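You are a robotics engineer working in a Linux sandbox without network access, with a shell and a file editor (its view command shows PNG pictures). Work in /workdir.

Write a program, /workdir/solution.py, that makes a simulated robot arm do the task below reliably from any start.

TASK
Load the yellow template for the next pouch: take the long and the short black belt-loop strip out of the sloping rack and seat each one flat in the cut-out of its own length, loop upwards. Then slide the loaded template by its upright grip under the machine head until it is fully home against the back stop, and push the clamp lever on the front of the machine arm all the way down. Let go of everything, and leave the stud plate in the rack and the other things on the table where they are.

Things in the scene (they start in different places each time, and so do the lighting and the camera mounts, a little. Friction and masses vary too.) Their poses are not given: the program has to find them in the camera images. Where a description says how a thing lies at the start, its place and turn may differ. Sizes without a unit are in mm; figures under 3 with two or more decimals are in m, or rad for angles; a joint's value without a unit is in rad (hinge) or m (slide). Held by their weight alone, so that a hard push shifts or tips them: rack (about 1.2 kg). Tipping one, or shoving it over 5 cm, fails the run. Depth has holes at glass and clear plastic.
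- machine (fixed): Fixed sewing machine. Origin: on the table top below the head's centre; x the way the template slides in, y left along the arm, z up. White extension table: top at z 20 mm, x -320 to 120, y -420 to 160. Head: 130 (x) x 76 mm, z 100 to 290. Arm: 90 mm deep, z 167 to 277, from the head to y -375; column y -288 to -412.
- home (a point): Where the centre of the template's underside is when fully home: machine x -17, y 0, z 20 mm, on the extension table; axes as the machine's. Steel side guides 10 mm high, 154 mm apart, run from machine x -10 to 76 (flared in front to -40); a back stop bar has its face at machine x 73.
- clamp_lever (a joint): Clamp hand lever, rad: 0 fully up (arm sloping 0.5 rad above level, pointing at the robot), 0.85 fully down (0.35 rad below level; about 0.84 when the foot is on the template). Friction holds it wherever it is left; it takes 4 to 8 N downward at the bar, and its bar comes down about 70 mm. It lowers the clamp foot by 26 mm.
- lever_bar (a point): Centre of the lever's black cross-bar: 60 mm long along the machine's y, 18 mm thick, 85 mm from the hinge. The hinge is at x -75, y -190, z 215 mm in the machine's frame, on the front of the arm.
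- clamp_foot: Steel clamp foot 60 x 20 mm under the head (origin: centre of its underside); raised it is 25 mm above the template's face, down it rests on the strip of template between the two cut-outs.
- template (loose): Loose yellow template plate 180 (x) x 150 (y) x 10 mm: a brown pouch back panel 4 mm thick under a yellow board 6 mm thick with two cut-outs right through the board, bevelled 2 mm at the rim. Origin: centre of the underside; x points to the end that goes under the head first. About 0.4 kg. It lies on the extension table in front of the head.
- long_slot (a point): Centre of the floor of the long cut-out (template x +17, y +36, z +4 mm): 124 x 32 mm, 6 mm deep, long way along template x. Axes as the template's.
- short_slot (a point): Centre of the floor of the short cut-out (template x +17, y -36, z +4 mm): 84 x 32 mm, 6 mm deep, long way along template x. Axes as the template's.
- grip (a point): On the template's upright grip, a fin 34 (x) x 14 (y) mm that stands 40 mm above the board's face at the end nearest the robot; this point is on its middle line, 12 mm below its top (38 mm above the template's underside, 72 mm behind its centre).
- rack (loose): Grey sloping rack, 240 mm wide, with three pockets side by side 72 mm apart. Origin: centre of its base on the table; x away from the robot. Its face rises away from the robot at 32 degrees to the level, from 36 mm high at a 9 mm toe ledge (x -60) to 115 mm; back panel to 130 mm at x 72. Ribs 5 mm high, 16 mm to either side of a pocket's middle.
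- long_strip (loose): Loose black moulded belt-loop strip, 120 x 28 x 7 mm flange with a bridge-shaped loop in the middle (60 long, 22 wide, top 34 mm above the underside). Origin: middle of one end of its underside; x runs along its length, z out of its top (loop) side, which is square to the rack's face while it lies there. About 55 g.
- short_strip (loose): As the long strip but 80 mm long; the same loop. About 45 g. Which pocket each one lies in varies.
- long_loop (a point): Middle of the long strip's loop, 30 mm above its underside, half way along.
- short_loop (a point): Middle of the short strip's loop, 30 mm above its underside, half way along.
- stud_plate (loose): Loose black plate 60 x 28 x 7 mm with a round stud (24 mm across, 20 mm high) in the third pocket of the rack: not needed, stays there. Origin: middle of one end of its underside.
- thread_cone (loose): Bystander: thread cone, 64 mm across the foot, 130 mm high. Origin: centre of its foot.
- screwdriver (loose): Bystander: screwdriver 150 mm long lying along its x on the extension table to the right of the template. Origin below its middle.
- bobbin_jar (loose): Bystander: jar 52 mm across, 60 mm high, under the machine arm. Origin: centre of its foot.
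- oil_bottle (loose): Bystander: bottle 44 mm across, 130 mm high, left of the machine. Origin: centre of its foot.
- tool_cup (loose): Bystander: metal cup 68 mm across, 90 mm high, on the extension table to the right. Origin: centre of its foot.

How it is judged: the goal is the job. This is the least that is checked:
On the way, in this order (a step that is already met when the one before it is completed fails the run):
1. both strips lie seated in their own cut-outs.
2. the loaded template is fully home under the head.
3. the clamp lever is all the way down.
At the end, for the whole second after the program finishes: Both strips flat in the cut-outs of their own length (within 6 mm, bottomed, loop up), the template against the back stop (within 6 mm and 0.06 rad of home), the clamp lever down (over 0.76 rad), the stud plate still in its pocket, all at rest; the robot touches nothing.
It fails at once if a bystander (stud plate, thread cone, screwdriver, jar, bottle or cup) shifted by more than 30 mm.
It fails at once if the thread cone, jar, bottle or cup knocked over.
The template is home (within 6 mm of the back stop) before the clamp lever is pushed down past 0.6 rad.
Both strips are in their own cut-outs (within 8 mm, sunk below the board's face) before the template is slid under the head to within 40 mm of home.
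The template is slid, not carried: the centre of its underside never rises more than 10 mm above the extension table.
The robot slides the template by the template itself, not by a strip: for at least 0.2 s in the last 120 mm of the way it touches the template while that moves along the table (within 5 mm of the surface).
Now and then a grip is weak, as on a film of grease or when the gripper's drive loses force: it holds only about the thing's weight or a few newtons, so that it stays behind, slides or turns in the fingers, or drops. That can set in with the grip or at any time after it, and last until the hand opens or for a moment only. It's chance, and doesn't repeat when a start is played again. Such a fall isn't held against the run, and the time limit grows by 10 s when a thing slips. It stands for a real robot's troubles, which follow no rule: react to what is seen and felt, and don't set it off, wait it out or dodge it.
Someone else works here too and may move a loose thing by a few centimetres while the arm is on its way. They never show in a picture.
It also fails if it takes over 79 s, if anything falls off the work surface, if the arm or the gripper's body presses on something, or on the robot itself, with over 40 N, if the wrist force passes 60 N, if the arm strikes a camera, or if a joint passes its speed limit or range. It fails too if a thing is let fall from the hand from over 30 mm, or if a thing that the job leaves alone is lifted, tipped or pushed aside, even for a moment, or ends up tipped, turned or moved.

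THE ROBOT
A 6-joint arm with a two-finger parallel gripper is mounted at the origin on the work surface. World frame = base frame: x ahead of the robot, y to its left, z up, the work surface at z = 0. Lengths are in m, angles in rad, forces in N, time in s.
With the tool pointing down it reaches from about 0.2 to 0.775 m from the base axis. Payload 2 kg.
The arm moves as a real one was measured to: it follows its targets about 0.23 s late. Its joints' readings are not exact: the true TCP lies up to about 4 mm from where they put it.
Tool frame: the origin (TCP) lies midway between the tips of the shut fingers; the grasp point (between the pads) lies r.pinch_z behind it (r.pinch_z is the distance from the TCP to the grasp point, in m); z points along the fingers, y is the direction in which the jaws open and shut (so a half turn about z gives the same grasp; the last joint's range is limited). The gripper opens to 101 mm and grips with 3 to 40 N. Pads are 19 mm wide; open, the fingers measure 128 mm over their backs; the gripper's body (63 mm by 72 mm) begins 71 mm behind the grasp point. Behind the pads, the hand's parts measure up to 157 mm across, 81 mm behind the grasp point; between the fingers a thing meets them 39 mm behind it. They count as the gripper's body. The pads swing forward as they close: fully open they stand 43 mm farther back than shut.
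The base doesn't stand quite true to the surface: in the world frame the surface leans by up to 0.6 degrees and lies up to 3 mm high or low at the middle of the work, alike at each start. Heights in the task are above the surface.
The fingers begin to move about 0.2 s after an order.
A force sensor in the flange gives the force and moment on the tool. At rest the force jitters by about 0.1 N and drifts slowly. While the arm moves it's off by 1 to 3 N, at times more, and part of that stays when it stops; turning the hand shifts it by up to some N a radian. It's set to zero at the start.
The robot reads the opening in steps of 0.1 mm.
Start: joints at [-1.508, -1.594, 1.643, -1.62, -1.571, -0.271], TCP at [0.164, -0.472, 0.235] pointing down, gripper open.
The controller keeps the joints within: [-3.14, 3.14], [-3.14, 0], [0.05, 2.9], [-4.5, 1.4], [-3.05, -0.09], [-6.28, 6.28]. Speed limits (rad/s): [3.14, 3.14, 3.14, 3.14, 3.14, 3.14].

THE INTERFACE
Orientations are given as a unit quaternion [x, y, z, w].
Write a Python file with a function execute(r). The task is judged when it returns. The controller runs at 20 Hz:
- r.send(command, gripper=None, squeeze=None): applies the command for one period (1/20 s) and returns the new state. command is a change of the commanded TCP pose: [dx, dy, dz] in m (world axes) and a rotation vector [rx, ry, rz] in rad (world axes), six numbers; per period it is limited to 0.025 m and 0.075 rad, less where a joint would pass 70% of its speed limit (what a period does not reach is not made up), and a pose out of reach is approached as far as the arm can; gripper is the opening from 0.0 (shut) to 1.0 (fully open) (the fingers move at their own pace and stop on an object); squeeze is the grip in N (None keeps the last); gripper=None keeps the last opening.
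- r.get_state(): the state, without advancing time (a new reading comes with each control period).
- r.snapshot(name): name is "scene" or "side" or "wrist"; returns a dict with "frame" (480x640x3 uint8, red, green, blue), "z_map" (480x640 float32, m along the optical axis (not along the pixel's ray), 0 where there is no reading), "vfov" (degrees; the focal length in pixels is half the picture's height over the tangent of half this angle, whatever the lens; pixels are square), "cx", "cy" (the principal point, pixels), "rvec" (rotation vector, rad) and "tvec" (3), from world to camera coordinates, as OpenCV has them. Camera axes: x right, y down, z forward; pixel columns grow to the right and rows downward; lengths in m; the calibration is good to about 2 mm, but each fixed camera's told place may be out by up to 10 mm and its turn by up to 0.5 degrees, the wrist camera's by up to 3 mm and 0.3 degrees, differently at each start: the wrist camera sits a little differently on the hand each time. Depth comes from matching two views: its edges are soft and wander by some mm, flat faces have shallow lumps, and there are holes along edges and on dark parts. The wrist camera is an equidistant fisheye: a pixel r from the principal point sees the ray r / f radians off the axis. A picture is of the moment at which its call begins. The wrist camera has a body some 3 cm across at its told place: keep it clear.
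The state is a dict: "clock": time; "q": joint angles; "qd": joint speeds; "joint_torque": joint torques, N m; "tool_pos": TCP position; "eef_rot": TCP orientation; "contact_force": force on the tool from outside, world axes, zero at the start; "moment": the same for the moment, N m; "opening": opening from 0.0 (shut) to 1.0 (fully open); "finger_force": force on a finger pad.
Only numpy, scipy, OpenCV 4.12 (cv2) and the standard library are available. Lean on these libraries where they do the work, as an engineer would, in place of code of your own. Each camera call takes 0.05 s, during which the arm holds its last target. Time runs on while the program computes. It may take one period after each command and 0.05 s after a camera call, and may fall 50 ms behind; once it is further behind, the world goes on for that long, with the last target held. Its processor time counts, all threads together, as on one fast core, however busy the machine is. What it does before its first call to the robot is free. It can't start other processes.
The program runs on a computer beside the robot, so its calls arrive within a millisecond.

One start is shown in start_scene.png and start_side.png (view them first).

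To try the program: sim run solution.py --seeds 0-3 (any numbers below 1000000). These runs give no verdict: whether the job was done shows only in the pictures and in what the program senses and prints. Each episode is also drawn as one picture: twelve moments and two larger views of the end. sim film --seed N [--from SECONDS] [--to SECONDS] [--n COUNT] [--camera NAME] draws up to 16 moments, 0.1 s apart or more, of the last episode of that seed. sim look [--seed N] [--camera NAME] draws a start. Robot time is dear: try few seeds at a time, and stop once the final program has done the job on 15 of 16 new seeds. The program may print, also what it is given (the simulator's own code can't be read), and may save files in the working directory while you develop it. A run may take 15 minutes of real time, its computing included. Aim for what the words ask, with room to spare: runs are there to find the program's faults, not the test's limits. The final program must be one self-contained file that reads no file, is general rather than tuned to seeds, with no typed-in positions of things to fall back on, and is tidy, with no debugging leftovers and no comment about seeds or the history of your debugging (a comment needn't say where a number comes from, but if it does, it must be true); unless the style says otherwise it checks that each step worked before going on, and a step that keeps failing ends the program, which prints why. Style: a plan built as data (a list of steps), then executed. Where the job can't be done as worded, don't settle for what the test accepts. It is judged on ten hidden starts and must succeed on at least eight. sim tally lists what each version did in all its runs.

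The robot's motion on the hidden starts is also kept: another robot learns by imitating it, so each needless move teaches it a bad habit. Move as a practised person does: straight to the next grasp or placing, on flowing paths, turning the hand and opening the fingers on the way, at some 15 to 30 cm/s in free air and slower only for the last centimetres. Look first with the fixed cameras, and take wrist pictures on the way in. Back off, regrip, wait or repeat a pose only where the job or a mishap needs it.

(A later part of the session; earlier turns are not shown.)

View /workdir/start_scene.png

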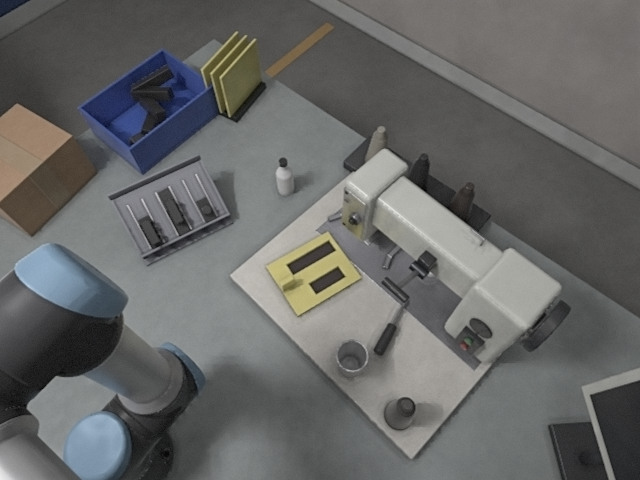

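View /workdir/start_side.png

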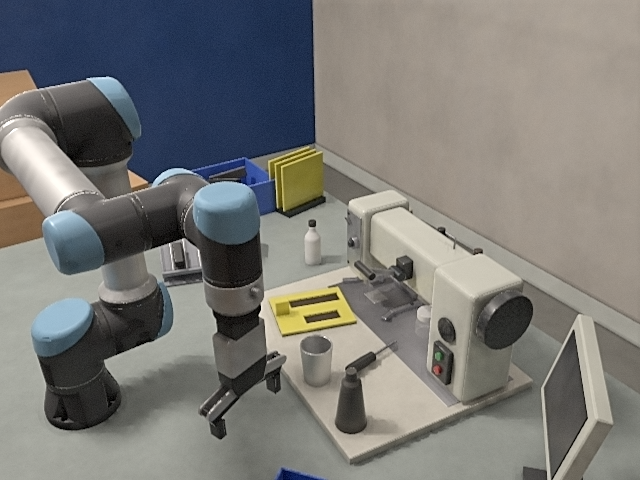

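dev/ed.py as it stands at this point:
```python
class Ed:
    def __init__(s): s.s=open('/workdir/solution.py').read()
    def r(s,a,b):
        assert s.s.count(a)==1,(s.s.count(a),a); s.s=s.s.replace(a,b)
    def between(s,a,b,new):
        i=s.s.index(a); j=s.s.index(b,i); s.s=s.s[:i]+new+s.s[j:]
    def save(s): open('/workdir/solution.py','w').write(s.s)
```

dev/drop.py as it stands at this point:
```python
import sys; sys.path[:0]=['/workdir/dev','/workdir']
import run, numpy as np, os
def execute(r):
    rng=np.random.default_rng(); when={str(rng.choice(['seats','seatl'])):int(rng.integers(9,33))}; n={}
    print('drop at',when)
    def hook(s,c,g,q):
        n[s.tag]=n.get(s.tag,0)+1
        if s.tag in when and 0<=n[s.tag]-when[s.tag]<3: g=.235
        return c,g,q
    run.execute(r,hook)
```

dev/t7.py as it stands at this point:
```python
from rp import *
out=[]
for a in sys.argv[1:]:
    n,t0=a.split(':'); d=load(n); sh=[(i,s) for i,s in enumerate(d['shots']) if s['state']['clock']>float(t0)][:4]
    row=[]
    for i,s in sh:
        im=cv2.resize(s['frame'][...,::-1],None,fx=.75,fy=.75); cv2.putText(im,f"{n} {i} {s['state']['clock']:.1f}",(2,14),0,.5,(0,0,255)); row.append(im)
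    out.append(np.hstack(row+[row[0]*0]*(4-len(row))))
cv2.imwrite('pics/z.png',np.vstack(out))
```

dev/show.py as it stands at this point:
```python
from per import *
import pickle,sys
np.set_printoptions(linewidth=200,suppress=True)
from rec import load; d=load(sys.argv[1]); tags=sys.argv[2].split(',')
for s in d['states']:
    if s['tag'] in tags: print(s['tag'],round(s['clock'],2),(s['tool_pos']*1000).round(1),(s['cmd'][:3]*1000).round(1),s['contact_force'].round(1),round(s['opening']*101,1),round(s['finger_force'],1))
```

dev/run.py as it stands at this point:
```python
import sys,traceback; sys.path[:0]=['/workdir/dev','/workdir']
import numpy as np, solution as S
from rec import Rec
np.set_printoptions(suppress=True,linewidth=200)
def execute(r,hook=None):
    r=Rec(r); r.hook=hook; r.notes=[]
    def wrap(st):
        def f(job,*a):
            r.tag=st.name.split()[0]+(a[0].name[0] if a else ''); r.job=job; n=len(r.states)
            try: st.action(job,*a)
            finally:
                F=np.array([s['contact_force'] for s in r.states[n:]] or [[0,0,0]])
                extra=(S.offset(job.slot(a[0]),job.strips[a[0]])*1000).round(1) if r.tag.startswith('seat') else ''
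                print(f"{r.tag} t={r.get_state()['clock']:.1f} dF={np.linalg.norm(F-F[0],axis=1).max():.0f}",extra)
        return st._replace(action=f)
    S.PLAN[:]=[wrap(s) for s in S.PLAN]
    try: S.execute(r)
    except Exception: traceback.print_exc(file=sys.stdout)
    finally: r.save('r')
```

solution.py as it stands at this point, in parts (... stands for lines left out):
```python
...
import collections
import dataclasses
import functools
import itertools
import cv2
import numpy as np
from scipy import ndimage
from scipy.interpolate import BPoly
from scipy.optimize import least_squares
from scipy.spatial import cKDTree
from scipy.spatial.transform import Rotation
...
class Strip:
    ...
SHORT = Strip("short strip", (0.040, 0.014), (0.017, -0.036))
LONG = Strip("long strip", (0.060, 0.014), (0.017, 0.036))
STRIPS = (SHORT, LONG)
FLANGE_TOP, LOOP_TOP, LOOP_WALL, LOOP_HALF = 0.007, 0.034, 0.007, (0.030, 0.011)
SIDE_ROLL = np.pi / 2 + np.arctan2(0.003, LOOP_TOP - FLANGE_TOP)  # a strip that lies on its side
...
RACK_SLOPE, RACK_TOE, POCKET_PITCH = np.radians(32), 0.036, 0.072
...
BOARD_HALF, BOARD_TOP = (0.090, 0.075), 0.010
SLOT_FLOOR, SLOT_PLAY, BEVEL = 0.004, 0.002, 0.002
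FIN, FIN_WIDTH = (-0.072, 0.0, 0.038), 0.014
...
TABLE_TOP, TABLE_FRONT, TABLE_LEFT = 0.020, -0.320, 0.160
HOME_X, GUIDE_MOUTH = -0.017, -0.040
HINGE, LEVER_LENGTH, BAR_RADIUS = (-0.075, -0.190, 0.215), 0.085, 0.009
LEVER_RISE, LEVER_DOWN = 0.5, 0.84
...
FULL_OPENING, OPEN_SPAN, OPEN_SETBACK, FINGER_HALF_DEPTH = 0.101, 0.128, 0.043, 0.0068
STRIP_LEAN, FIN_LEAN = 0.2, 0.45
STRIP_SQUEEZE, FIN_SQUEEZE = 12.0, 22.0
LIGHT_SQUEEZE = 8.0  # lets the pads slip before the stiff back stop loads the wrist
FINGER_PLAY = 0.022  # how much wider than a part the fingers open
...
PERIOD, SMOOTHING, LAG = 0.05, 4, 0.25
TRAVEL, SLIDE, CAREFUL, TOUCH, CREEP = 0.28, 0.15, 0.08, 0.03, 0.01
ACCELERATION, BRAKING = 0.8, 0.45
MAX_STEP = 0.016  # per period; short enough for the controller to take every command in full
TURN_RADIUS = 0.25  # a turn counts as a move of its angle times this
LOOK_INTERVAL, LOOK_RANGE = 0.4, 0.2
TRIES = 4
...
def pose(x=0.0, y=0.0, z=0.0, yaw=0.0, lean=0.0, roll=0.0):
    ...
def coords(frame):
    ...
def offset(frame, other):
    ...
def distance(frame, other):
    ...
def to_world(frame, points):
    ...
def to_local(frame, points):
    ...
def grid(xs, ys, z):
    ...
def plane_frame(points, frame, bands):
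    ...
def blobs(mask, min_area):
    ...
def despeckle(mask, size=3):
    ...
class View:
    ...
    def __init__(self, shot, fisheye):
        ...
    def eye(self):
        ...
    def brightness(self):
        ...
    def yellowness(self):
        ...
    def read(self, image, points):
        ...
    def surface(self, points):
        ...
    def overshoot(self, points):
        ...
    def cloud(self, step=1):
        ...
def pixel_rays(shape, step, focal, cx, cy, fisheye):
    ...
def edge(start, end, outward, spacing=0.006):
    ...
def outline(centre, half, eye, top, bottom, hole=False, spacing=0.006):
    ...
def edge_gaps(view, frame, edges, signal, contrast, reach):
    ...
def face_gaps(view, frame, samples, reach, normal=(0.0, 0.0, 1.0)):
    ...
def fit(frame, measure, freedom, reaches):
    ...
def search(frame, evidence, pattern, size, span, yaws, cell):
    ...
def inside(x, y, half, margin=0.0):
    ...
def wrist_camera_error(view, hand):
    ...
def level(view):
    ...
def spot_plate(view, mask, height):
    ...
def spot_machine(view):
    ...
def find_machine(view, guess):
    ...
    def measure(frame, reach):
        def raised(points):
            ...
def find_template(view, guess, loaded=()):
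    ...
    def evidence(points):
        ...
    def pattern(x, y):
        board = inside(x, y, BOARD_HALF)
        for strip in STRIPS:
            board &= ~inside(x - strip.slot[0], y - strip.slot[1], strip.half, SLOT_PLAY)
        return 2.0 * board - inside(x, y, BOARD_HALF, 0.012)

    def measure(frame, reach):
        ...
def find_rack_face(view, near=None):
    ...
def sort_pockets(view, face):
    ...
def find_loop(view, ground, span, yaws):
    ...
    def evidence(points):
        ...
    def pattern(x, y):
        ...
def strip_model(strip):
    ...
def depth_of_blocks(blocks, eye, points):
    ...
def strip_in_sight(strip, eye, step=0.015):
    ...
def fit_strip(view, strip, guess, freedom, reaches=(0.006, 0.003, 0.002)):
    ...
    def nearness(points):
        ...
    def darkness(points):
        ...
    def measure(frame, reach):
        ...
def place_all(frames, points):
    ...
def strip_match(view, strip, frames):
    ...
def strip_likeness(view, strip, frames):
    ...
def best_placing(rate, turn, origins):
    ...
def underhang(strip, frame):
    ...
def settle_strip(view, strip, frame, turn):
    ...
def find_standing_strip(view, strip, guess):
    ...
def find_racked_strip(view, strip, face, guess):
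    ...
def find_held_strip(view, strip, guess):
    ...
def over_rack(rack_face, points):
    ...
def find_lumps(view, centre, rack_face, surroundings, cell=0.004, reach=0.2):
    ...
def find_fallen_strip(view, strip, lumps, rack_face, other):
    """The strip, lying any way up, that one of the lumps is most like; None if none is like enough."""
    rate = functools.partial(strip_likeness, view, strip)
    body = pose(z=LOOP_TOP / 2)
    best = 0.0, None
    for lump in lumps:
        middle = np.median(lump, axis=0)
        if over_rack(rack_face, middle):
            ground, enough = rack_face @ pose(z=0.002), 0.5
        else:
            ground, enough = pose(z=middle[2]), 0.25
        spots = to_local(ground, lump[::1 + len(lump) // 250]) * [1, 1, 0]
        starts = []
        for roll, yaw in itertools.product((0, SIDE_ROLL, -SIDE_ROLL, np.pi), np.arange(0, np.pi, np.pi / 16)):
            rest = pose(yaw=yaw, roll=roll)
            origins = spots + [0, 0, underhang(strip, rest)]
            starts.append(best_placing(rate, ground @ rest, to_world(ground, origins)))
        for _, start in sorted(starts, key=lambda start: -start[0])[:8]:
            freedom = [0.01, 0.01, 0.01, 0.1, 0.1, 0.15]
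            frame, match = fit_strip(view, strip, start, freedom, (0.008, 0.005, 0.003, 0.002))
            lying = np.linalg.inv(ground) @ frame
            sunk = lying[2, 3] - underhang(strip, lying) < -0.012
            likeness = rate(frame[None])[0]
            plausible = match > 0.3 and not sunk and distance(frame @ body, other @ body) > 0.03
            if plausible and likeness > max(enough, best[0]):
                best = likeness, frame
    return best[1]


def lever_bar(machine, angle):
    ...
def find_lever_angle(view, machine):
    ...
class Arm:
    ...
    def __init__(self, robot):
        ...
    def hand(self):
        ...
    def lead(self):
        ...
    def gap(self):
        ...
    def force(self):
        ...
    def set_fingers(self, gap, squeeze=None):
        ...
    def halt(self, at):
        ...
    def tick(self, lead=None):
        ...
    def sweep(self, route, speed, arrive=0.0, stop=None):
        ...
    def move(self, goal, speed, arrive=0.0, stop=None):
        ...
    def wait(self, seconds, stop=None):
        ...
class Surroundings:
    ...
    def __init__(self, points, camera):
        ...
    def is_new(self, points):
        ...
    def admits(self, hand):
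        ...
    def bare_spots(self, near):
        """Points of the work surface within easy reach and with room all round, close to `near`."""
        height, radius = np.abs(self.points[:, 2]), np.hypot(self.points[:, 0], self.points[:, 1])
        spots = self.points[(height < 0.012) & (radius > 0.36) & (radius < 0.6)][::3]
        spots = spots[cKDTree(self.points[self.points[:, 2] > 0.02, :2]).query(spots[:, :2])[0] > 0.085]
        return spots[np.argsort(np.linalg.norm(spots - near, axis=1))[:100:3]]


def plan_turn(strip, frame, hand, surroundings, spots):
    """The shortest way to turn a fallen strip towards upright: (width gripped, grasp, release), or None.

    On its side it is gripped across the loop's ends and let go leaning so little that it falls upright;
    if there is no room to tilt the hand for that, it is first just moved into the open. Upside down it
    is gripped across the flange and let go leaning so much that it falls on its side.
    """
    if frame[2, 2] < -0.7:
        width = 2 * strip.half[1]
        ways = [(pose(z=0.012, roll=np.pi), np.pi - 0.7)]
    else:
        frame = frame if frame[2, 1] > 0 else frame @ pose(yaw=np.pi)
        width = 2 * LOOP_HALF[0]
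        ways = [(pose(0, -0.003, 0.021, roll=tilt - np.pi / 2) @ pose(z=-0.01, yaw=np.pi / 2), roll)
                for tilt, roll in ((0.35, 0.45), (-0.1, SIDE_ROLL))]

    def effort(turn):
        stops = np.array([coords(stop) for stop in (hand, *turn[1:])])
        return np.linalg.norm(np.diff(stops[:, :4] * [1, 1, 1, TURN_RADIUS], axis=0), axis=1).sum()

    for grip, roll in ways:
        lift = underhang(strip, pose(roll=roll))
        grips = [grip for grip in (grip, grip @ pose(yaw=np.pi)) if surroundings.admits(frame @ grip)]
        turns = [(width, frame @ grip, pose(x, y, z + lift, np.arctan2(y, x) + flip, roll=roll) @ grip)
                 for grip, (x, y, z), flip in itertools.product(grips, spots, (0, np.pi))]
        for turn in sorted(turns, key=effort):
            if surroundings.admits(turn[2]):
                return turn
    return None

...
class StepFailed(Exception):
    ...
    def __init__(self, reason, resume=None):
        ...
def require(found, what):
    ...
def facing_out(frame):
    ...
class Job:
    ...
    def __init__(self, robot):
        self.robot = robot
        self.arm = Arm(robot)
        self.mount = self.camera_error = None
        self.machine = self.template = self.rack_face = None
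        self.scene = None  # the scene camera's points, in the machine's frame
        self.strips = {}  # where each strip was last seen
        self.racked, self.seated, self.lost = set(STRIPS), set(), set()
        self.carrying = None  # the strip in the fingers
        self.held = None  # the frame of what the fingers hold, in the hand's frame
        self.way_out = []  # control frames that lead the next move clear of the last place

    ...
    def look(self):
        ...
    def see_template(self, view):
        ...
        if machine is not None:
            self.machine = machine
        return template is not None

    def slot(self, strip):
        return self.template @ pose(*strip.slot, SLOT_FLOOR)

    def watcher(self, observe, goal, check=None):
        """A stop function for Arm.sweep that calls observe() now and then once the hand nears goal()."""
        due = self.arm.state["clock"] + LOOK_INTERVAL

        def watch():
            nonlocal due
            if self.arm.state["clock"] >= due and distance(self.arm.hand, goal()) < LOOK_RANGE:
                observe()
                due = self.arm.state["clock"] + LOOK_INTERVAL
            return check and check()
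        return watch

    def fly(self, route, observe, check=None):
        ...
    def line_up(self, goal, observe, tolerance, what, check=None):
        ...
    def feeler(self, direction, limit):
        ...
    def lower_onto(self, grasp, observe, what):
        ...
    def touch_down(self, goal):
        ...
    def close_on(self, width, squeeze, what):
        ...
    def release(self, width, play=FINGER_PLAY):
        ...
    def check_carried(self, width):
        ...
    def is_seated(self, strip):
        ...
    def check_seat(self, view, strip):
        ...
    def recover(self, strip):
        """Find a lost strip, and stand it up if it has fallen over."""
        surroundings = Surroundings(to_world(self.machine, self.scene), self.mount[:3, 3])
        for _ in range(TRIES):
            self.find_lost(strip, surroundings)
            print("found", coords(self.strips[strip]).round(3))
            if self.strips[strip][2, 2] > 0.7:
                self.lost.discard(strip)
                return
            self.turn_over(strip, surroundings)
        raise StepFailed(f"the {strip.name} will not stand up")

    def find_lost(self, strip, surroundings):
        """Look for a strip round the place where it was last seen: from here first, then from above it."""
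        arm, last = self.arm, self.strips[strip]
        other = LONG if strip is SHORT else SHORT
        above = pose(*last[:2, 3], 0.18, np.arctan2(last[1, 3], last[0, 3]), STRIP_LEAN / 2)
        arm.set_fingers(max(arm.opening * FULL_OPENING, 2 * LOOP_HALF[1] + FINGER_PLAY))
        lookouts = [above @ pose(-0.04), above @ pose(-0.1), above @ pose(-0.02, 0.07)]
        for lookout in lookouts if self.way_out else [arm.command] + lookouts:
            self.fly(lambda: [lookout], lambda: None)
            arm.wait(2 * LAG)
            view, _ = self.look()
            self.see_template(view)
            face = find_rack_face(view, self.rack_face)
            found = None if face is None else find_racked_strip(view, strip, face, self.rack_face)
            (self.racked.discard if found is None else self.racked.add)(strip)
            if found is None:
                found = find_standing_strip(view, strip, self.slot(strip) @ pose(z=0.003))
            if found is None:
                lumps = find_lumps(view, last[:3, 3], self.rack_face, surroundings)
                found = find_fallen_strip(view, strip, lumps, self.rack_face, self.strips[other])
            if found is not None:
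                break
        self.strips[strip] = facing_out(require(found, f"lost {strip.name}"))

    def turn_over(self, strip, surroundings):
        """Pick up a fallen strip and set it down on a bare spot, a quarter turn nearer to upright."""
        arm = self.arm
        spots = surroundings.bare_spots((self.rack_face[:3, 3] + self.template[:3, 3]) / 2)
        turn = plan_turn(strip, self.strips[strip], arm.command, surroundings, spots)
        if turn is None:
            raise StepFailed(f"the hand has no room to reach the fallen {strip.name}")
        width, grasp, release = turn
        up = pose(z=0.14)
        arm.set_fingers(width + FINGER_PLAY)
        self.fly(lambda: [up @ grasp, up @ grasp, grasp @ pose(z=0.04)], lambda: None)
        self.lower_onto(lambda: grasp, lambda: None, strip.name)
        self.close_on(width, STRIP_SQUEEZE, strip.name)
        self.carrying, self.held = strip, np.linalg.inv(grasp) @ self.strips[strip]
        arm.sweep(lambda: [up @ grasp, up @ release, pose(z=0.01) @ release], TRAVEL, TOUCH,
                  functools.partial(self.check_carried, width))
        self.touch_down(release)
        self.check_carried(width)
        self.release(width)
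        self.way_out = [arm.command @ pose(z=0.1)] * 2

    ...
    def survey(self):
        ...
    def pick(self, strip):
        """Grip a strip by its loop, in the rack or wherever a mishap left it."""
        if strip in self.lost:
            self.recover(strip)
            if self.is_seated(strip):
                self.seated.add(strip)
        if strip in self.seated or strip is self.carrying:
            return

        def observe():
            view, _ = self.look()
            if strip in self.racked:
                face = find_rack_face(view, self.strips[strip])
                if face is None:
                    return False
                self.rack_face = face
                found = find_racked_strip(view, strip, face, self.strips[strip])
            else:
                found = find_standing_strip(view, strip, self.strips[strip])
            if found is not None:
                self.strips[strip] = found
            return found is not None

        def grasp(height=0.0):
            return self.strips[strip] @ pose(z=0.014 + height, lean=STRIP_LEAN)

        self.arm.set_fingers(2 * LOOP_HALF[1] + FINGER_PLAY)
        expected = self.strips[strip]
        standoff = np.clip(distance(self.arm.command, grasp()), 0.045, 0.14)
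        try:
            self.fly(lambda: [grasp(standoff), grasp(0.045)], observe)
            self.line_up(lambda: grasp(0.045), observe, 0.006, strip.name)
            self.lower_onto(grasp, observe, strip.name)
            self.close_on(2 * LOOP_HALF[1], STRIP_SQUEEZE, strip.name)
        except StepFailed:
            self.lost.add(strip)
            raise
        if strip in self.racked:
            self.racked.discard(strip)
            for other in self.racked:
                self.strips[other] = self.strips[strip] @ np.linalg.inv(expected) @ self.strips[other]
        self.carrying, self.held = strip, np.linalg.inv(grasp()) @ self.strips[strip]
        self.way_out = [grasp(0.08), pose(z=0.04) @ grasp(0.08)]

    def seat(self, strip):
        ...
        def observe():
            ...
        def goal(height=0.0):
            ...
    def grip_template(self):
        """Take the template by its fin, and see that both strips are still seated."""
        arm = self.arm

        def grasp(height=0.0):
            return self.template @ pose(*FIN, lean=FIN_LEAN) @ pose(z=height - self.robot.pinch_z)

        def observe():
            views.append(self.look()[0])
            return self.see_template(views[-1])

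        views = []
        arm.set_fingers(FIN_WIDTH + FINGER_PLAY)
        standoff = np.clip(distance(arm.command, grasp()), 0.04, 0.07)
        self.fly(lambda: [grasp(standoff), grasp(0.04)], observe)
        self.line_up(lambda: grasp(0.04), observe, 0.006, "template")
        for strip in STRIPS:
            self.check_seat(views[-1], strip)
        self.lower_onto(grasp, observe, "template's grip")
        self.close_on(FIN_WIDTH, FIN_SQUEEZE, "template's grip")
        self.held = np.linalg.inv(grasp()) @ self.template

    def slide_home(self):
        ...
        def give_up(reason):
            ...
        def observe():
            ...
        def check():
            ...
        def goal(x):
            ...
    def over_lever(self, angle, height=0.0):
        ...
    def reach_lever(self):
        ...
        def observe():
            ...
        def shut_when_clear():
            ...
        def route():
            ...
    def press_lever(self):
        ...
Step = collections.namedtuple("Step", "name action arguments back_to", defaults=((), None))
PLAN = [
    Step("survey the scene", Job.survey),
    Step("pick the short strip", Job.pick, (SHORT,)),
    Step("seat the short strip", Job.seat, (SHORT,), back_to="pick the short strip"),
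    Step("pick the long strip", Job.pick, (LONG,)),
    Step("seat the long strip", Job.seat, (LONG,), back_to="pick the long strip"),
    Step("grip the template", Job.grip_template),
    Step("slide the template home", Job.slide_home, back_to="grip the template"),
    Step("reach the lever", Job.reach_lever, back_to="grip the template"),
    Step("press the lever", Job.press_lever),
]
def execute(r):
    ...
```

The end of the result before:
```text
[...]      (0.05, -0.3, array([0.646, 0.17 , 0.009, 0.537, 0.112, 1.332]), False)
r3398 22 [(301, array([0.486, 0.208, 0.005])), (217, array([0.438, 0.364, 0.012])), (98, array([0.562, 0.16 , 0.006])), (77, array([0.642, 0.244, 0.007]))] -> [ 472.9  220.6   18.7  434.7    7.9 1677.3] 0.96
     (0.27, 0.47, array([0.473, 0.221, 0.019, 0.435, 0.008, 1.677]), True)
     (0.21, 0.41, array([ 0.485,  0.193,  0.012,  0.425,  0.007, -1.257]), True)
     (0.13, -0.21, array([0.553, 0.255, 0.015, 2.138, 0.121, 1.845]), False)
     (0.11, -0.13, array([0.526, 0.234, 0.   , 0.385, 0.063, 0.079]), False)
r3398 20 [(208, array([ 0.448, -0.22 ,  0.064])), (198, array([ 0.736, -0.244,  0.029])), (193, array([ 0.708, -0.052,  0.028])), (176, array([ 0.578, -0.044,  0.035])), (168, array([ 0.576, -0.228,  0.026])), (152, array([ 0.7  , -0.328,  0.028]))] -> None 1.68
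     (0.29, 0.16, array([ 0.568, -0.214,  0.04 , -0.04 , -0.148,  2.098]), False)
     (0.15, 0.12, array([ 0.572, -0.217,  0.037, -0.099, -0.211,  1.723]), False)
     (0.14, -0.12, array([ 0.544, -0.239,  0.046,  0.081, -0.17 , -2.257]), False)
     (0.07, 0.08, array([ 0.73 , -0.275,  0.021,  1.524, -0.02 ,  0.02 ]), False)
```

```bash
cd /workdir/dev; python3 - <<'E'
from ed import Ed
e=Ed()
e.r('''        else:
            ground, enough = pose(z=middle[2]), 0.25
''','''        elif middle[2] < TABLE_TOP + BOARD_TOP + 0.015:
            ground, enough = pose(z=middle[2]), 0.25
        else:
            continue
''')
e.r('''            if plausible and likeness > max(enough, best[0]):
                best = likeness, frame''','''            if plausible and likeness > enough and likeness + match > best[0]:
                best = likeness + match, frame''')
e.r('            arm.wait(2 * LAG)\n','            arm.wait(2 * LAG if lookout is not here else 4 * LAG)\n') if 0 else None
e.r('''        width, grasp, release = turn
        up = pose(z=0.14)
        arm.set_fingers(width + FINGER_PLAY)
        self.fly(lambda: [up @ grasp, up @ grasp, grasp @ pose(z=0.04)], lambda: None)
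        self.lower_onto(lambda: grasp, lambda: None, strip.name)
        self.close_on(width, STRIP_SQUEEZE, strip.name)
        self.carrying, self.held = strip, np.linalg.inv(grasp) @ self.strips[strip]
        arm.sweep(lambda: [up @ grasp, up @ release''','''        width, planned, release = turn
        grip, up = np.linalg.inv(self.strips[strip]) @ planned, pose(z=0.14)

        def observe():
            found, match = fit_strip(self.look()[0], strip, self.strips[strip], [0.005, 0.005, 0.005, 0.02, 0.02, 0.02])
            if match > 0.25:
                self.strips[strip] = found
            return match > 0.25

        def grasp(height=0.0):
            return self.strips[strip] @ grip @ pose(z=height)

        arm.set_fingers(width + FINGER_PLAY)
        self.fly(lambda: [up @ planned, up @ planned, grasp(0.04)], lambda: None)
        self.line_up(lambda: grasp(0.04), observe, 0.006, f"fallen {strip.name}")
        self.lower_onto(grasp, lambda: None, strip.name)
        self.close_on(width, STRIP_SQUEEZE, strip.name)
        self.carrying, self.held = strip, np.linalg.inv(grip)
        arm.sweep(lambda: [up @ planned, up @ release''')
e.save()
s=open('run.py').read()
s=s.replace("""                print(f"{r.tag}""","""                if r.tag[:4] in('surv','grip') and job.template is not None: extra=('T',(S.offset(job.machine,job.template)*1000).round()[[0,1,3]])
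                if r.tag[:4]=='pick': extra=('moved',round(1000*S.distance(was,job.strips[a[0]])))
                if r.tag[:4]=='seat': extra=(extra,'T',(S.offset(job.machine,job.template)*1000).round()[[0,1,3]])
                ff=[s['finger_force'] for s in r.states[n:] if s['g']==0 and .1<s['opening']<.22]
                if r.tag[:4] in('seat','slid') and ff and min(ff)<4: print('WEAK',sum(x<4 for x in ff))
                if after: after(job,r.tag)
                print(f"{r.tag}""").replace("r.job=job;","r.job=job; was=job.strips.get(a[0]) if a else None;").replace("def execute(r,hook=None)","def execute(r,hook=None,after=None)").replace(",extra)",",str(extra).replace('array',''))")
open('run.py','w').write(s)
E
cd ..; sim run dev/drop.py --seeds 9-12 | grep -v -e home\ \\[
```

```text
seed 9: ran (30.17 s, 0.12 s of it while the program computed)
  peaks (forces smoothed over 0.04 s; joint_speed as a share of its limit): {'wrist_N': 18.86, 'joint_speed': 0.4}
  printed:
    drop at {'seatl': 27}
    survey t=0.2 dF=0 ('T', ([-160.,   28.,  239.]))
    picks t=4.8 dF=5 ('moved', 11)
    seats t=8.1 dF=6 (([ -0.7,  -1.7,   0.2,  -3.4,  -1.2, -64.1]), 'T', ([-153.,   19.,  234.]))
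    pickl t=11.5 dF=4 ('moved', 2)
    WEAK 1
    seatl t=13.4 dF=7 (([-0.8, 16.9, 65.5, 30.9, 37.9,  3.2]), 'T', ([-154.,   19.,  231.]))
    Could not seat the long strip: the long strip slipped out of the fingers.
    found [ 0.565 -0.003  0.035  0.25  -0.    -0.007]
    pickl t=16.1 dF=3 ('moved', 60)
    seatl t=18.5 dF=5 (([ -0.9,  -0.9,   0.1,  -2.7,  -4.3, -32.4]), 'T', ([-154.,   20.,  232.]))
    grip t=20.9 dF=4 ('T', ([-160.,   27.,  231.]))
    slide t=23.5 dF=17 
    reach t=25.5 dF=3 
    lever 0.8416744982451225
    press t=28.8 dF=16 
    Done: both strips seated, template home, lever down.
    saved /workdir/data/r4227
seed 10: ran (39.23 s, 4.17 s of it while the program computed)
  peaks (forces smoothed over 0.04 s; joint_speed as a share of its limit): {'wrist_N': 31.42, 'joint_speed': 0.39}
  printed:
    drop at {'seatl': 17}
    survey t=0.2 dF=0 ('T', ([-168.,  -18.,  181.]))
    picks t=4.9 dF=4 ('moved', 11)
    seats t=8.4 dF=8 (([ -0.2,  -1.8,   0.1,  -3.2,   5.4, -71.2]), 'T', ([-169.,  -27.,  182.]))
    pickl t=12.2 dF=6 ('moved', 8)
    WEAK 5
    seatl t=13.5 dF=7 (([-98. , 242.1, 124.7, 630.5, 354. , -14.6]), 'T', ([-169.,  -27.,  182.]))
    Could not seat the long strip: the long strip slipped out of the fingers.
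    found [ 0.457  0.138  0.02   0.756 -0.001  1.693]
    pickl t=18.9 dF=31 ('moved', 135)
    Could not pick the long strip: no firm grip on the long strip.
    found [ 0.458  0.137  0.017  0.749 -0.002  1.679]
    pickl t=22.8 dF=33 ('moved', 0)
    Could not pick the long strip: no firm grip on the long strip.
    found [ 0.458  0.139  0.019  0.749 -0.005  1.669]
    pickl t=30.4 dF=32 ('moved', 0)
    Could not pick the long strip: no firm grip on the long strip.
    found [ 0.459  0.139  0.019  0.753 -0.009  1.667]
    pickl t=37.9 dF=34 ('moved', 0)
    Could not pick the long strip: no firm grip on the long strip.
    Stopping: that step failed 4 times.
    saved /workdir/data/r5187
seed 11: ran (33.19 s, 1.29 s of it while the program computed)
  peaks (forces smoothed over 0.04 s; joint_speed as a share of its limit): {'wrist_N': 17.8, 'joint_speed': 0.45}
  printed:
    drop at {'seats': 17}
    survey t=0.2 dF=0 ('T', ([-182.,   28., -217.]))
    picks t=5.3 dF=5 ('moved', 11)
    WEAK 2
    seats t=6.6 dF=6 (([-98.4, 298.6, 115.9, 901. , 377.8, -36.6]), 'T', ([-182.,   28., -217.]))
    Could not seat the short strip: the short strip slipped out of the fingers.
    found [0.487 0.227 0.005 0.481 0.002 0.054]
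    picks t=10.9 dF=5 ('moved', 137)
    seats t=14.3 dF=5 (([-0.2,  0.1,  0.2,  1.9, -0.3, 14.7]), 'T', ([-181.,   26., -208.]))
    pickl t=17.9 dF=6 ('moved', 3)
    seatl t=21.5 dF=9 (([ -0.1,  -0.1,   0.2, -22. ,   2.4,  -4.5]), 'T', ([-181.,   27., -209.]))
    grip t=23.9 dF=4 ('T', ([-181.,   27., -207.]))
    slide t=26.7 dF=15 
    reach t=28.6 dF=3 
    lever 0.8406025668068046
    press t=31.8 dF=19 
    Done: both strips seated, template home, lever down.
    saved /workdir/data/r1710
seed 12: ran (34.04 s, 2.14 s of it while the program computed)
  peaks (forces smoothed over 0.04 s; joint_speed as a share of its limit): {'wrist_N': 19.67, 'joint_speed': 0.4}
  printed:
    drop at {'seatl': 23}
    survey t=0.2 dF=0 ('T', ([-173.,  -17., -224.]))
    picks t=5.0 dF=5 ('moved', 4)
    seats t=8.8 dF=9 (([ 0. ,  1.5,  0.2, -8.9,  1.9, 25. ]), 'T', ([-173.,  -15., -223.]))
    pickl t=12.4 dF=4 ('moved', 9)
    WEAK 2
    seatl t=13.9 dF=7 (([-13.3, 130.4, 114.4, 578.6, 219.5,  -3.7]), 'T', ([-173.,  -15., -223.]))
    Could not seat the long strip: the long strip slipped out of the fingers.
    found [0.566 0.108 0.005 0.249 0.016 0.028]
    pickl t=19.3 dF=4 ('moved', 155)
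    seatl t=22.3 dF=6 (([ -0.3,  -1. ,   0.1, -20.6,  -4.2,  -8.6]), 'T', ([-173.,  -15., -224.]))
    grip t=24.7 dF=5 ('T', ([-173.,  -14., -216.]))
    slide t=27.5 dF=18 
    reach t=29.4 dF=4 
    lever 0.8410747406786536
    press t=32.7 dF=20 
    Done: both strips seated, template home, lever down.
    saved /workdir/data/r9334
seed 9 drawn, picture: /workdir/pics/film_34_9.png
seed 10 drawn, picture: /workdir/pics/film_34_10.png
seed 11 drawn, picture: /workdir/pics/film_34_11.png
seed 12 drawn, picture: /workdir/pics/film_34_12.png
4 run
```

```bash
cd /workdir; python3 dev/t7.py r5187:13.6 ;  python3 dev/show.py r5187 pickl | awk '$2>17.0&&$2<19'
```

View /workdir/pics/z.png

```text
pickl 17.05 [477.9 116.3  69.8] [ 0.2 -0.3 -5.3] [ 2.1  1.7 -1.6] 82.0 0.0
pickl 17.1 [478.6 115.6  63.1] [-0.3  0.2 -4.4] [2.8 0.4 0.2] 82.0 0.0
pickl 17.15 [479.1 115.1  57.3] [-0.8  0.7 -3.8] [1.6 0.5 0.7] 82.0 0.0
pickl 17.2 [479.4 114.8  51.9] [-1.2  1.1 -3.7] [2.5 0.8 0.5] 82.0 0.0
pickl 17.25 [479.4 114.8  47.1] [-1.2  1.1 -3.7] [ 1.9  0.2 -0.2] 82.0 0.0
pickl 17.3 [479.1 115.1  42.6] [-1.2  1.1 -3.7] [ 1.8  1.  -0.1] 82.0 0.0
pickl 17.35 [478.5 115.7  38.3] [-1.2  1.1 -3.7] [ 2.5 -0.1  0.7] 82.0 0.0
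pickl 17.4 [477.8 116.4  34.3] [-1.2  1.1 -3.7] [ 3.  -0.5  1.3] 82.0 0.0
pickl 17.45 [476.9 117.2  30.4] [-1.2  1.1 -3.7] [3.5 0.  0.2] 82.0 0.0
pickl 17.5 [475.9 118.1  26.6] [-1.1  1.1 -3.6] [3.  0.7 0.1] 82.0 0.0
pickl 17.55 [474.8 119.1  22.8] [-1.   1.  -3.1] [ 3.   0.8 -0.7] 82.0 0.0
pickl 17.6 [473.7 120.2  19.1] [-0.7  0.7 -2.2] [ 2.3 -0.6 -1.4] 82.0 0.0
pickl 17.65 [472.6 121.2  15.6] [-0.4  0.4 -1.3] [ 1.3 -0.  -0.8] 82.0 0.0
pickl 17.7 [471.6 122.1  12.5] [-0.2  0.1 -0.5] [ 1.2 -0.  -0.3] 82.0 0.0
pickl 17.75 [470.7 122.9   9.8] [0. 0. 0.] [ 2.2 -0.5  0.4] 82.0 0.0
pickl 17.8 [470.1 123.5   7.7] [0. 0. 0.] [ 2.7  0.4 -0.1] 82.0 0.0
pickl 17.85 [469.6 124.    6.2] [0. 0. 0.] [ 2.7  0.6 -0.4] 82.0 0.0
pickl 17.9 [469.3 124.3   5.2] [0. 0. 0.] [ 3.3 -0.6  1.1] 82.0 0.8
pickl 17.95 [469.3 124.4   4.7] [0. 0. 0.] [ 3.6 -2.7 12.2] 82.1 6.1
pickl 18.0 [469.3 124.4   4.5] [0. 0. 0.] [ 2.9 -3.3 17.2] 82.1 8.6
pickl 18.05 [469.3 124.3   4.5] [0. 0. 0.] [ 1.8 -5.2 24.3] 81.8 12.1
pickl 18.1 [469.3 124.3   4.5] [0. 0. 0.] [ 1.4 -5.6 26.1] 81.8 13.1
pickl 18.15 [469.4 124.3   4.4] [0. 0. 0.] [ 1.3 -5.8 27.6] 81.8 13.8
pickl 18.2 [469.4 124.3   4.4] [0. 0. 0.] [ 1.3 -6.  28.4] 81.8 14.3
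pickl 18.25 [469.4 124.3   4.4] [0. 0. 0.] [ 1.1 -5.9 29.3] 81.8 14.6
pickl 18.3 [469.4 124.3   4.4] [0. 0. 0.] [ 1.3 -6.1 29.4] 81.8 14.8
pickl 18.35 [469.4 124.3   4.4] [0. 0. 0.] [ 1.3 -5.9 29.7] 81.8 14.9
pickl 18.4 [469.4 124.3   4.4] [0. 0. 0.] [ 1.1 -6.3 29.9] 81.8 15.0
pickl 18.45 [469.4 124.3   4.4] [0. 0. 0.] [ 1.  -6.1 30.2] 81.8 15.0
pickl 18.5 [469.4 124.3   4.4] [0. 0. 0.] [ 1.1 -6.2 29.9] 81.8 15.0
pickl 18.55 [469.4 124.3   4.4] [0. 0. 0.] [ 0.9 -6.1 30.1] 81.8 15.1
pickl 18.6 [469.4 124.3   4.4] [0. 0. 0.] [ 1.  -6.1 29.8] 81.8 15.1
pickl 18.65 [469.4 124.3   4.4] [0. 0. 0.] [ 1.1 -6.  30.4] 81.8 15.1
pickl 18.7 [469.4 124.3   4.4] [0. 0. 0.] [ 1.3 -6.2 30. ] 81.8 15.1
pickl 18.75 [469.4 124.3   4.4] [0. 0. 0.] [ 1.2 -6.  30. ] 81.8 15.1
pickl 18.8 [469.4 124.3   4.4] [0. 0. 0.] [ 1.2 -6.3 30. ] 81.8 15.1
pickl 18.85 [469.4 124.3   4.4] [0. 0. 0.] [ 1.1 -6.  30.1] 81.8 15.1
pickl 18.9 [469.4 124.3   4.4] [0. 0. 0.] [ 1.1 -6.4 30. ] 81.8 15.1
pickl 18.95 [469.4 124.3   4.4] [0. 0. 0.] [ 1.1 -6.3 30.4] 81.8 15.1
```

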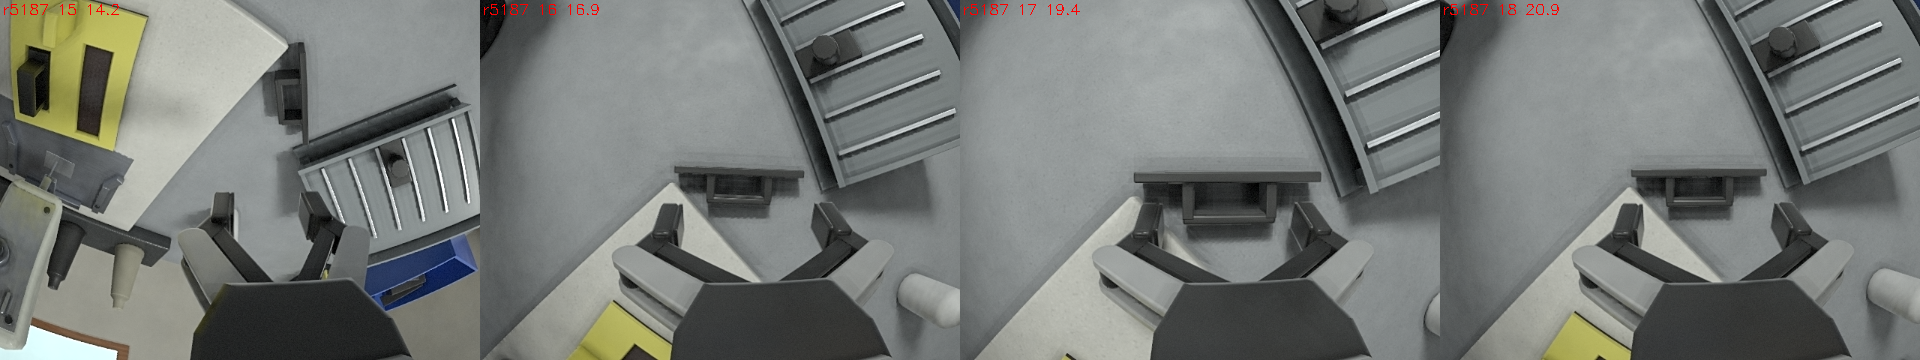

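```bash
cd /workdir/dev; python3 - <<'E'
from ed import Ed
e=Ed()
e.between('def plan_turn','    def effort','''def plan_turn(strip, frame, hand, surroundings, spots, fumbles):
    """The shortest way to turn a fallen strip towards upright: (width gripped, grasp, release), or None.

    On its side it is gripped across the loop's ends and let go leaning so little that it falls upright;
    where the hand has no room to tilt for that, it is first just moved into the open. Upside down it
    is gripped across the flange and let go leaning so much that it falls on its side.
    Each fumbled grasp moves the first choice on to the next kind of grip.
    """
    if frame[2, 2] < -0.7:
        ways = [(2 * strip.half[1], pose(z=0.012, roll=np.pi), np.pi - 0.7)]
    else:
        frame = frame if frame[2, 1] > 0 else frame @ pose(yaw=np.pi)
        endways = pose(z=-0.01, yaw=np.pi / 2)
        ways = [(2 * LOOP_HALF[0], pose(0, -0.003, 0.021, roll=0.35 - np.pi / 2) @ endways, 0.45),
                (LOOP_TOP, pose(0, -0.004, LOOP_TOP / 2, roll=-np.pi / 2), SIDE_ROLL),
                (2 * LOOP_HALF[0], pose(0, -0.003, 0.021, roll=-SIDE_ROLL) @ endways, SIDE_ROLL)]
    first = fumbles % len(ways)

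''')
e.r('    for grip, roll in ways:','    for width, grip, roll in ways[first:] + ways[:first]:')
e.r('arm.command, surroundings, spots)','arm.command, surroundings, spots, self.fumbles)')
e.r('''        arm.set_fingers(width + FINGER_PLAY)
        self.fly(lambda: [up @ planned''','''        self.fumbles += 1
        arm.set_fingers(width + FINGER_PLAY)
        self.fly(lambda: [up @ planned''')
e.r('''        self.carrying, self.held = strip, np.linalg.inv(grip)
''','''        self.fumbles = 0
        self.carrying, self.held = strip, np.linalg.inv(grip)
''')
e.r('''        self.way_out = []  # control''','''        self.fumbles = 0  # grasps of a fallen strip that have failed in a row
        self.way_out = []  # control''')
e.save()
E
cd ..; cat > dev/mis.py <<'E'
import sys; sys.path[:0]=['/workdir/dev','/workdir']
import run, numpy as np, solution as S
def execute(r):
    rng=np.random.default_rng(); k=int(rng.integers(5,38)); g0=float(rng.choice([.137,.145])); n={}; done=set()
    print('slide slip at',k,g0)
    def hook(s,c,g,q):
        n[s.tag]=n.get(s.tag,0)+1
        if s.tag=='slide' and 0<=n[s.tag]-k<8 and g==0: g=g0
        return c,g,q
    def shift(T):
        a=rng.uniform(0,6.28); C=S.pose(*T[:3,3]); return S.pose(.035*np.cos(a),.035*np.sin(a))@C@S.pose(yaw=rng.uniform(-.15,.15))@np.linalg.inv(C)
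    def after(job,tag):
        if tag in done: return
        done.add(tag)
        if tag in('survey','seats'):
            D=shift(job.rack_face); job.rack_face=D@job.rack_face
            for s in job.racked: job.strips[s]=D@job.strips[s]
        if tag in('picks','pickl'): job.template=shift(job.template)@job.template
    run.execute(r,hook,after)
E
sim run dev/mis.py --seeds 13-16 | grep -v -e home\ \\[
```

```text
seed 13: ran (27.65 s, 0.1 s of it while the program computed)
  peaks (forces smoothed over 0.04 s; joint_speed as a share of its limit): {'wrist_N': 20.38, 'joint_speed': 0.36}
  printed:
    slide slip at 22 0.137
    survey t=0.2 dF=0 ('T', ([-185.,   29., -271.]))
    picks t=5.1 dF=5 ('moved', 170)
    seats t=8.8 dF=8 (([-0.4,  0. ,  0.1, -3.3, -5.5, -5.4]), 'T', ([-184.,   28., -276.]))
    pickl t=12.3 dF=8 ('moved', 184)
    seatl t=15.9 dF=10 (([ -0.7,  -0.8,  -0.1,  -6.1,  -6.4, -27.2]), 'T', ([-184.,   29., -278.]))
    grip t=18.4 dF=5 ('T', ([-184.,   28., -279.]))
    WEAK 4
    slide t=21.2 dF=17 
    reach t=23.2 dF=4 
    lever 0.8403045317243427
    press t=26.4 dF=18 
    Done: both strips seated, template home, lever down.
    saved /workdir/data/r6966
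seed 14: stopped at 22.22 s: the force at the wrist passed 60 N (22.22 s, 0.59 s of it while the program computed)
  peaks (forces smoothed over 0.04 s; joint_speed as a share of its limit): {'wrist_N': 61.5, 'joint_speed': 0.49}
  printed:
    slide slip at 21 0.145
    survey t=0.2 dF=0 ('T', ([-163.,    6.,  122.]))
    picks t=4.8 dF=6 ('moved', 34)
    seats t=8.4 dF=9 (([ -0.9,  -1.2,   0.4, -17. ,  -1.3, -28.3]), 'T', ([-158.,   -7.,  109.]))
    pickl t=11.8 dF=4 ('moved', 29)
    seatl t=15.1 dF=7 (([ -0.7,  -1.5,   0.1,  -6.5,  -0.4, -24.9]), 'T', ([-158.,   -7.,  107.]))
    grip t=17.5 dF=6 ('T', ([-159.,    6.,  120.]))
    slide t=19.9 dF=10 
    Could not slide the template home: the grip on the template gave way.
    grip t=20.2 dF=1 ('T', ([-44.,   0.,  33.]))
    Could not grip the template: the short strip does not lie flat in its cut-out.
    saved /workdir/data/r219
seed 15: ran (28.07 s, 0.17 s of it while the program computed)
  peaks (forces smoothed over 0.04 s; joint_speed as a share of its limit): {'wrist_N': 18.3, 'joint_speed': 0.37}
  printed:
    slide slip at 28 0.145
    survey t=0.2 dF=0 ('T', ([-167.,  -18.,  -82.]))
    picks t=5.3 dF=5 ('moved', 46)
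    WEAK 5
    seats t=8.8 dF=7 (([ -1.3,  -0.5,   0.2,  -2.1,  -2.2, -11.6]), 'T', ([-162.,  -18.,  -83.]))
    pickl t=12.4 dF=5 ('moved', 37)
    seatl t=16.1 dF=8 (([ -0.3,  -2.7,   0.1,   2.4,  -7.7, -85.3]), 'T', ([-162.,  -18.,  -85.]))
    grip t=18.5 dF=4 ('T', ([-161.,  -20.,  -87.]))
    WEAK 4
    slide t=21.4 dF=15 
    reach t=23.4 dF=4 
    lever 0.8487800594358282
    press t=26.7 dF=18 
    Done: both strips seated, template home, lever down.
    saved /workdir/data/r7842
seed 16: stopped at 24.32 s: the force at the wrist passed 60 N (24.32 s, 0.72 s of it while the program computed)
  peaks (forces smoothed over 0.04 s; joint_speed as a share of its limit): {'wrist_N': 71.12, 'joint_speed': 0.33}
  printed:
    slide slip at 23 0.145
    survey t=0.2 dF=0 ('T', ([-167.,  -25.,  204.]))
    picks t=5.8 dF=5 ('moved', 41)
    seats t=9.4 dF=7 (([ -0.4,   0.4,   0.1,  -3. ,  -2.6, -11.1]), 'T', ([-165.,  -33.,  205.]))
    pickl t=13.5 dF=5 ('moved', 47)
    seatl t=17.1 dF=6 (([-0.7,  0.7, -0.2, -8.3, -6.1, 10.1]), 'T', ([-165.,  -32.,  202.]))
    grip t=19.5 dF=4 ('T', ([-163.,  -27.,  198.]))
    slide t=22.0 dF=9 
    Could not slide the template home: the grip on the template gave way.
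    grip t=22.2 dF=1 ('T', ([-56.,   0.,   2.]))
    Could not grip the template: the short strip does not lie flat in its cut-out.
    found [ 0.641 -0.003  0.03  -0.013 -0.006 -0.042]
    saved /workdir/data/r396
seed 13 drawn, picture: /workdir/pics/film_38_13.png
seed 14 drawn, picture: /workdir/pics/film_38_14.png
seed 15 drawn, picture: /workdir/pics/film_38_15.png
seed 16 drawn, picture: /workdir/pics/film_38_16.png
4 run
```

```bash
cd /workdir/dev; python3 - <<'E'
from ed import Ed
e=Ed()
e.r('''        for strip in STRIPS:
            self.check_seat(views[-1], strip)
''','''        if offset(self.machine, self.template)[0] + BOARD_HALF[0] < GUIDE_MOUTH:  # farther in, the head hides them
            for strip in STRIPS:
                self.check_seat(views[-1], strip)
''')
e.r('''        surroundings = Surroundings(to_world(self.machine, self.scene), self.mount[:3, 3])
        for _''','''        surroundings = self.surroundings()
        for _''')
e.r('''    def watcher(self''','''    def surroundings(self):
        return Surroundings(to_world(self.machine, self.scene), self.mount[:3, 3])

    def watcher(self''')
e.r('''        self.arm.set_fingers(2 * LOOP_HALF[1] + FINGER_PLAY)
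        expected''','''        if strip not in self.racked and not self.surroundings().admits(grasp()):
            raise StepFailed(f"the hand has no room to reach the {strip.name}")
        self.arm.set_fingers(2 * LOOP_HALF[1] + FINGER_PLAY)
        expected''')
e.save()
E
cd ..; sed -i 's/rng.choice(\[.137,.145\])/rng.choice([.145,.15])/; s/rng.integers(5,38)/rng.integers(10,48)/' dev/mis.py; sim run dev/mis.py --seeds 14-17 | grep -v -e ^\ *pick -e survey
```

```text
seed 14: ran (34.29 s, 0.14 s of it while the program computed)
  peaks (forces smoothed over 0.04 s; joint_speed as a share of its limit): {'wrist_N': 19.23, 'joint_speed': 0.58}
  printed:
    slide slip at 44 0.15
    seats t=9.8 dF=15 (([  -6.2,   -5.6,    6.2, -129.2,   -5.5,   62.1]), 'T', ([-158.,   -7.,  109.]))
    Could not seat the short strip: the short strip does not lie flat in its cut-out.
    found [ 0.586 -0.135  0.035  0.19   0.013 -0.002]
    seats t=17.5 dF=15 (([  -5.5,   -8.2,    6.1, -121.6,   -5.8,    0.4]), 'T', ([-165.,    4.,  114.]))
    Could not seat the short strip: the short strip does not lie flat in its cut-out.
    found [ 0.585 -0.135  0.035  0.186  0.     0.022]
    seats t=25.2 dF=17 (([  -5.4,   -7.3,    6.1, -161.2,   -7.9,   22.9]), 'T', ([-166.,    4.,  105.]))
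    Could not seat the short strip: the short strip does not lie flat in its cut-out.
    found [ 0.583 -0.137  0.035  0.175  0.009  0.002]
    seats t=32.9 dF=16 (([  -5.6,   -7. ,    6.3, -150. ,   -4.2,   16.9]), 'T', ([-167.,    3.,  100.]))
    Could not seat the short strip: the short strip does not lie flat in its cut-out.
    Stopping: that step failed 4 times.
    saved /workdir/data/r219
seed 15: ran (30.32 s, 0.12 s of it while the program computed)
  peaks (forces smoothed over 0.04 s; joint_speed as a share of its limit): {'wrist_N': 20.24, 'joint_speed': 0.37}
  printed:
    slide slip at 18 0.15
    seats t=8.8 dF=7 (([ -0.1,  -2.4,   0.4, -11.2,  -3.3, -64.7]), 'T', ([-162.,  -18.,  -84.]))
    seatl t=15.9 dF=9 (([ -0.1,  -1.3,  -0. , -16.7,  -3.2, -45.1]), 'T', ([-162.,  -18.,  -84.]))
    grip t=18.3 dF=5 ('T', ([-161.,  -20.,  -86.]))
    slide t=20.6 dF=8 
    Could not slide the template home: the grip on the template gave way.
    grip t=22.1 dF=4 ('T', ([-69.,   1.,  13.]))
    slide t=23.7 dF=18 
    home [array([-2.3, -0.7,  2.5]), array([-1.4, -1.9,  1.7]), array([-1.3, -2.9,  7.2]), array([-0.7, -2. ,  8.9])]
    reach t=25.6 dF=3 
    lever 0.8487903150411583
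    press t=29.0 dF=21 
    Done: both strips seated, template home, lever down.
    saved /workdir/data/r7842
seed 16: stopped at 25.35 s: the force at the wrist passed 60 N (25.35 s, 0.9 s of it while the program computed)
  peaks (forces smoothed over 0.04 s; joint_speed as a share of its limit): {'wrist_N': 60.55, 'joint_speed': 0.34}
  printed:
    slide slip at 12 0.15
    seats t=8.6 dF=7 (([-0.6,  0.2,  0.1,  0.7, -4.2, -5. ]), 'T', ([-165.,  -33.,  204.]))
    seatl t=15.5 dF=12 (([ -0.1,  -0. ,  -0.2,   1.1,  -1.2, -12.5]), 'T', ([-165.,  -32.,  208.]))
    grip t=17.9 dF=4 ('T', ([-163.,  -27.,  203.]))
    slide t=19.8 dF=7 
    Could not slide the template home: the grip on the template gave way.
    grip t=20.0 dF=1 ('T', ([-139.,   -2.,    9.]))
    Could not grip the template: the short strip does not lie flat in its cut-out.
    found [ 0.559 -0.002  0.03   0.099  0.003 -0.003]
    saved /workdir/data/r396
seed 17: ran (29.67 s, 0.12 s of it while the program computed)
  peaks (forces smoothed over 0.04 s; joint_speed as a share of its limit): {'wrist_N': 16.62, 'joint_speed': 0.41}
  printed:
    slide slip at 30 0.145
    seats t=9.8 dF=8 (([ -0.3,  -1.8,   0.1,  -4.9,   0. , -84.9]), 'T', ([-183.,  -12.,   57.]))
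    seatl t=17.7 dF=5 (([ -0.7,  -1.1,   0.1,  -8.3,  -4.9, -51.3]), 'T', ([-183.,  -11.,   56.]))
    grip t=20.1 dF=4 ('T', ([-178.,   -5.,   61.]))
    WEAK 4
    slide t=23.1 dF=16 
    home [array([-2. ,  0.7, 12.6]), array([-1.2,  0.5, 11.5]), array([-0.4,  0.7, 10.9]), array([0.1, 0.7, 8.9])]
    reach t=25.1 dF=4 
    lever 0.8409971543789786
    press t=28.4 dF=17 
    Done: both strips seated, template home, lever down.
    saved /workdir/data/r1003
seed 14 drawn, picture: /workdir/pics/film_42_14.png
seed 15 drawn, picture: /workdir/pics/film_42_15.png
seed 16 drawn, picture: /workdir/pics/film_42_16.png
seed 17 drawn, picture: /workdir/pics/film_42_17.png
4 run
```

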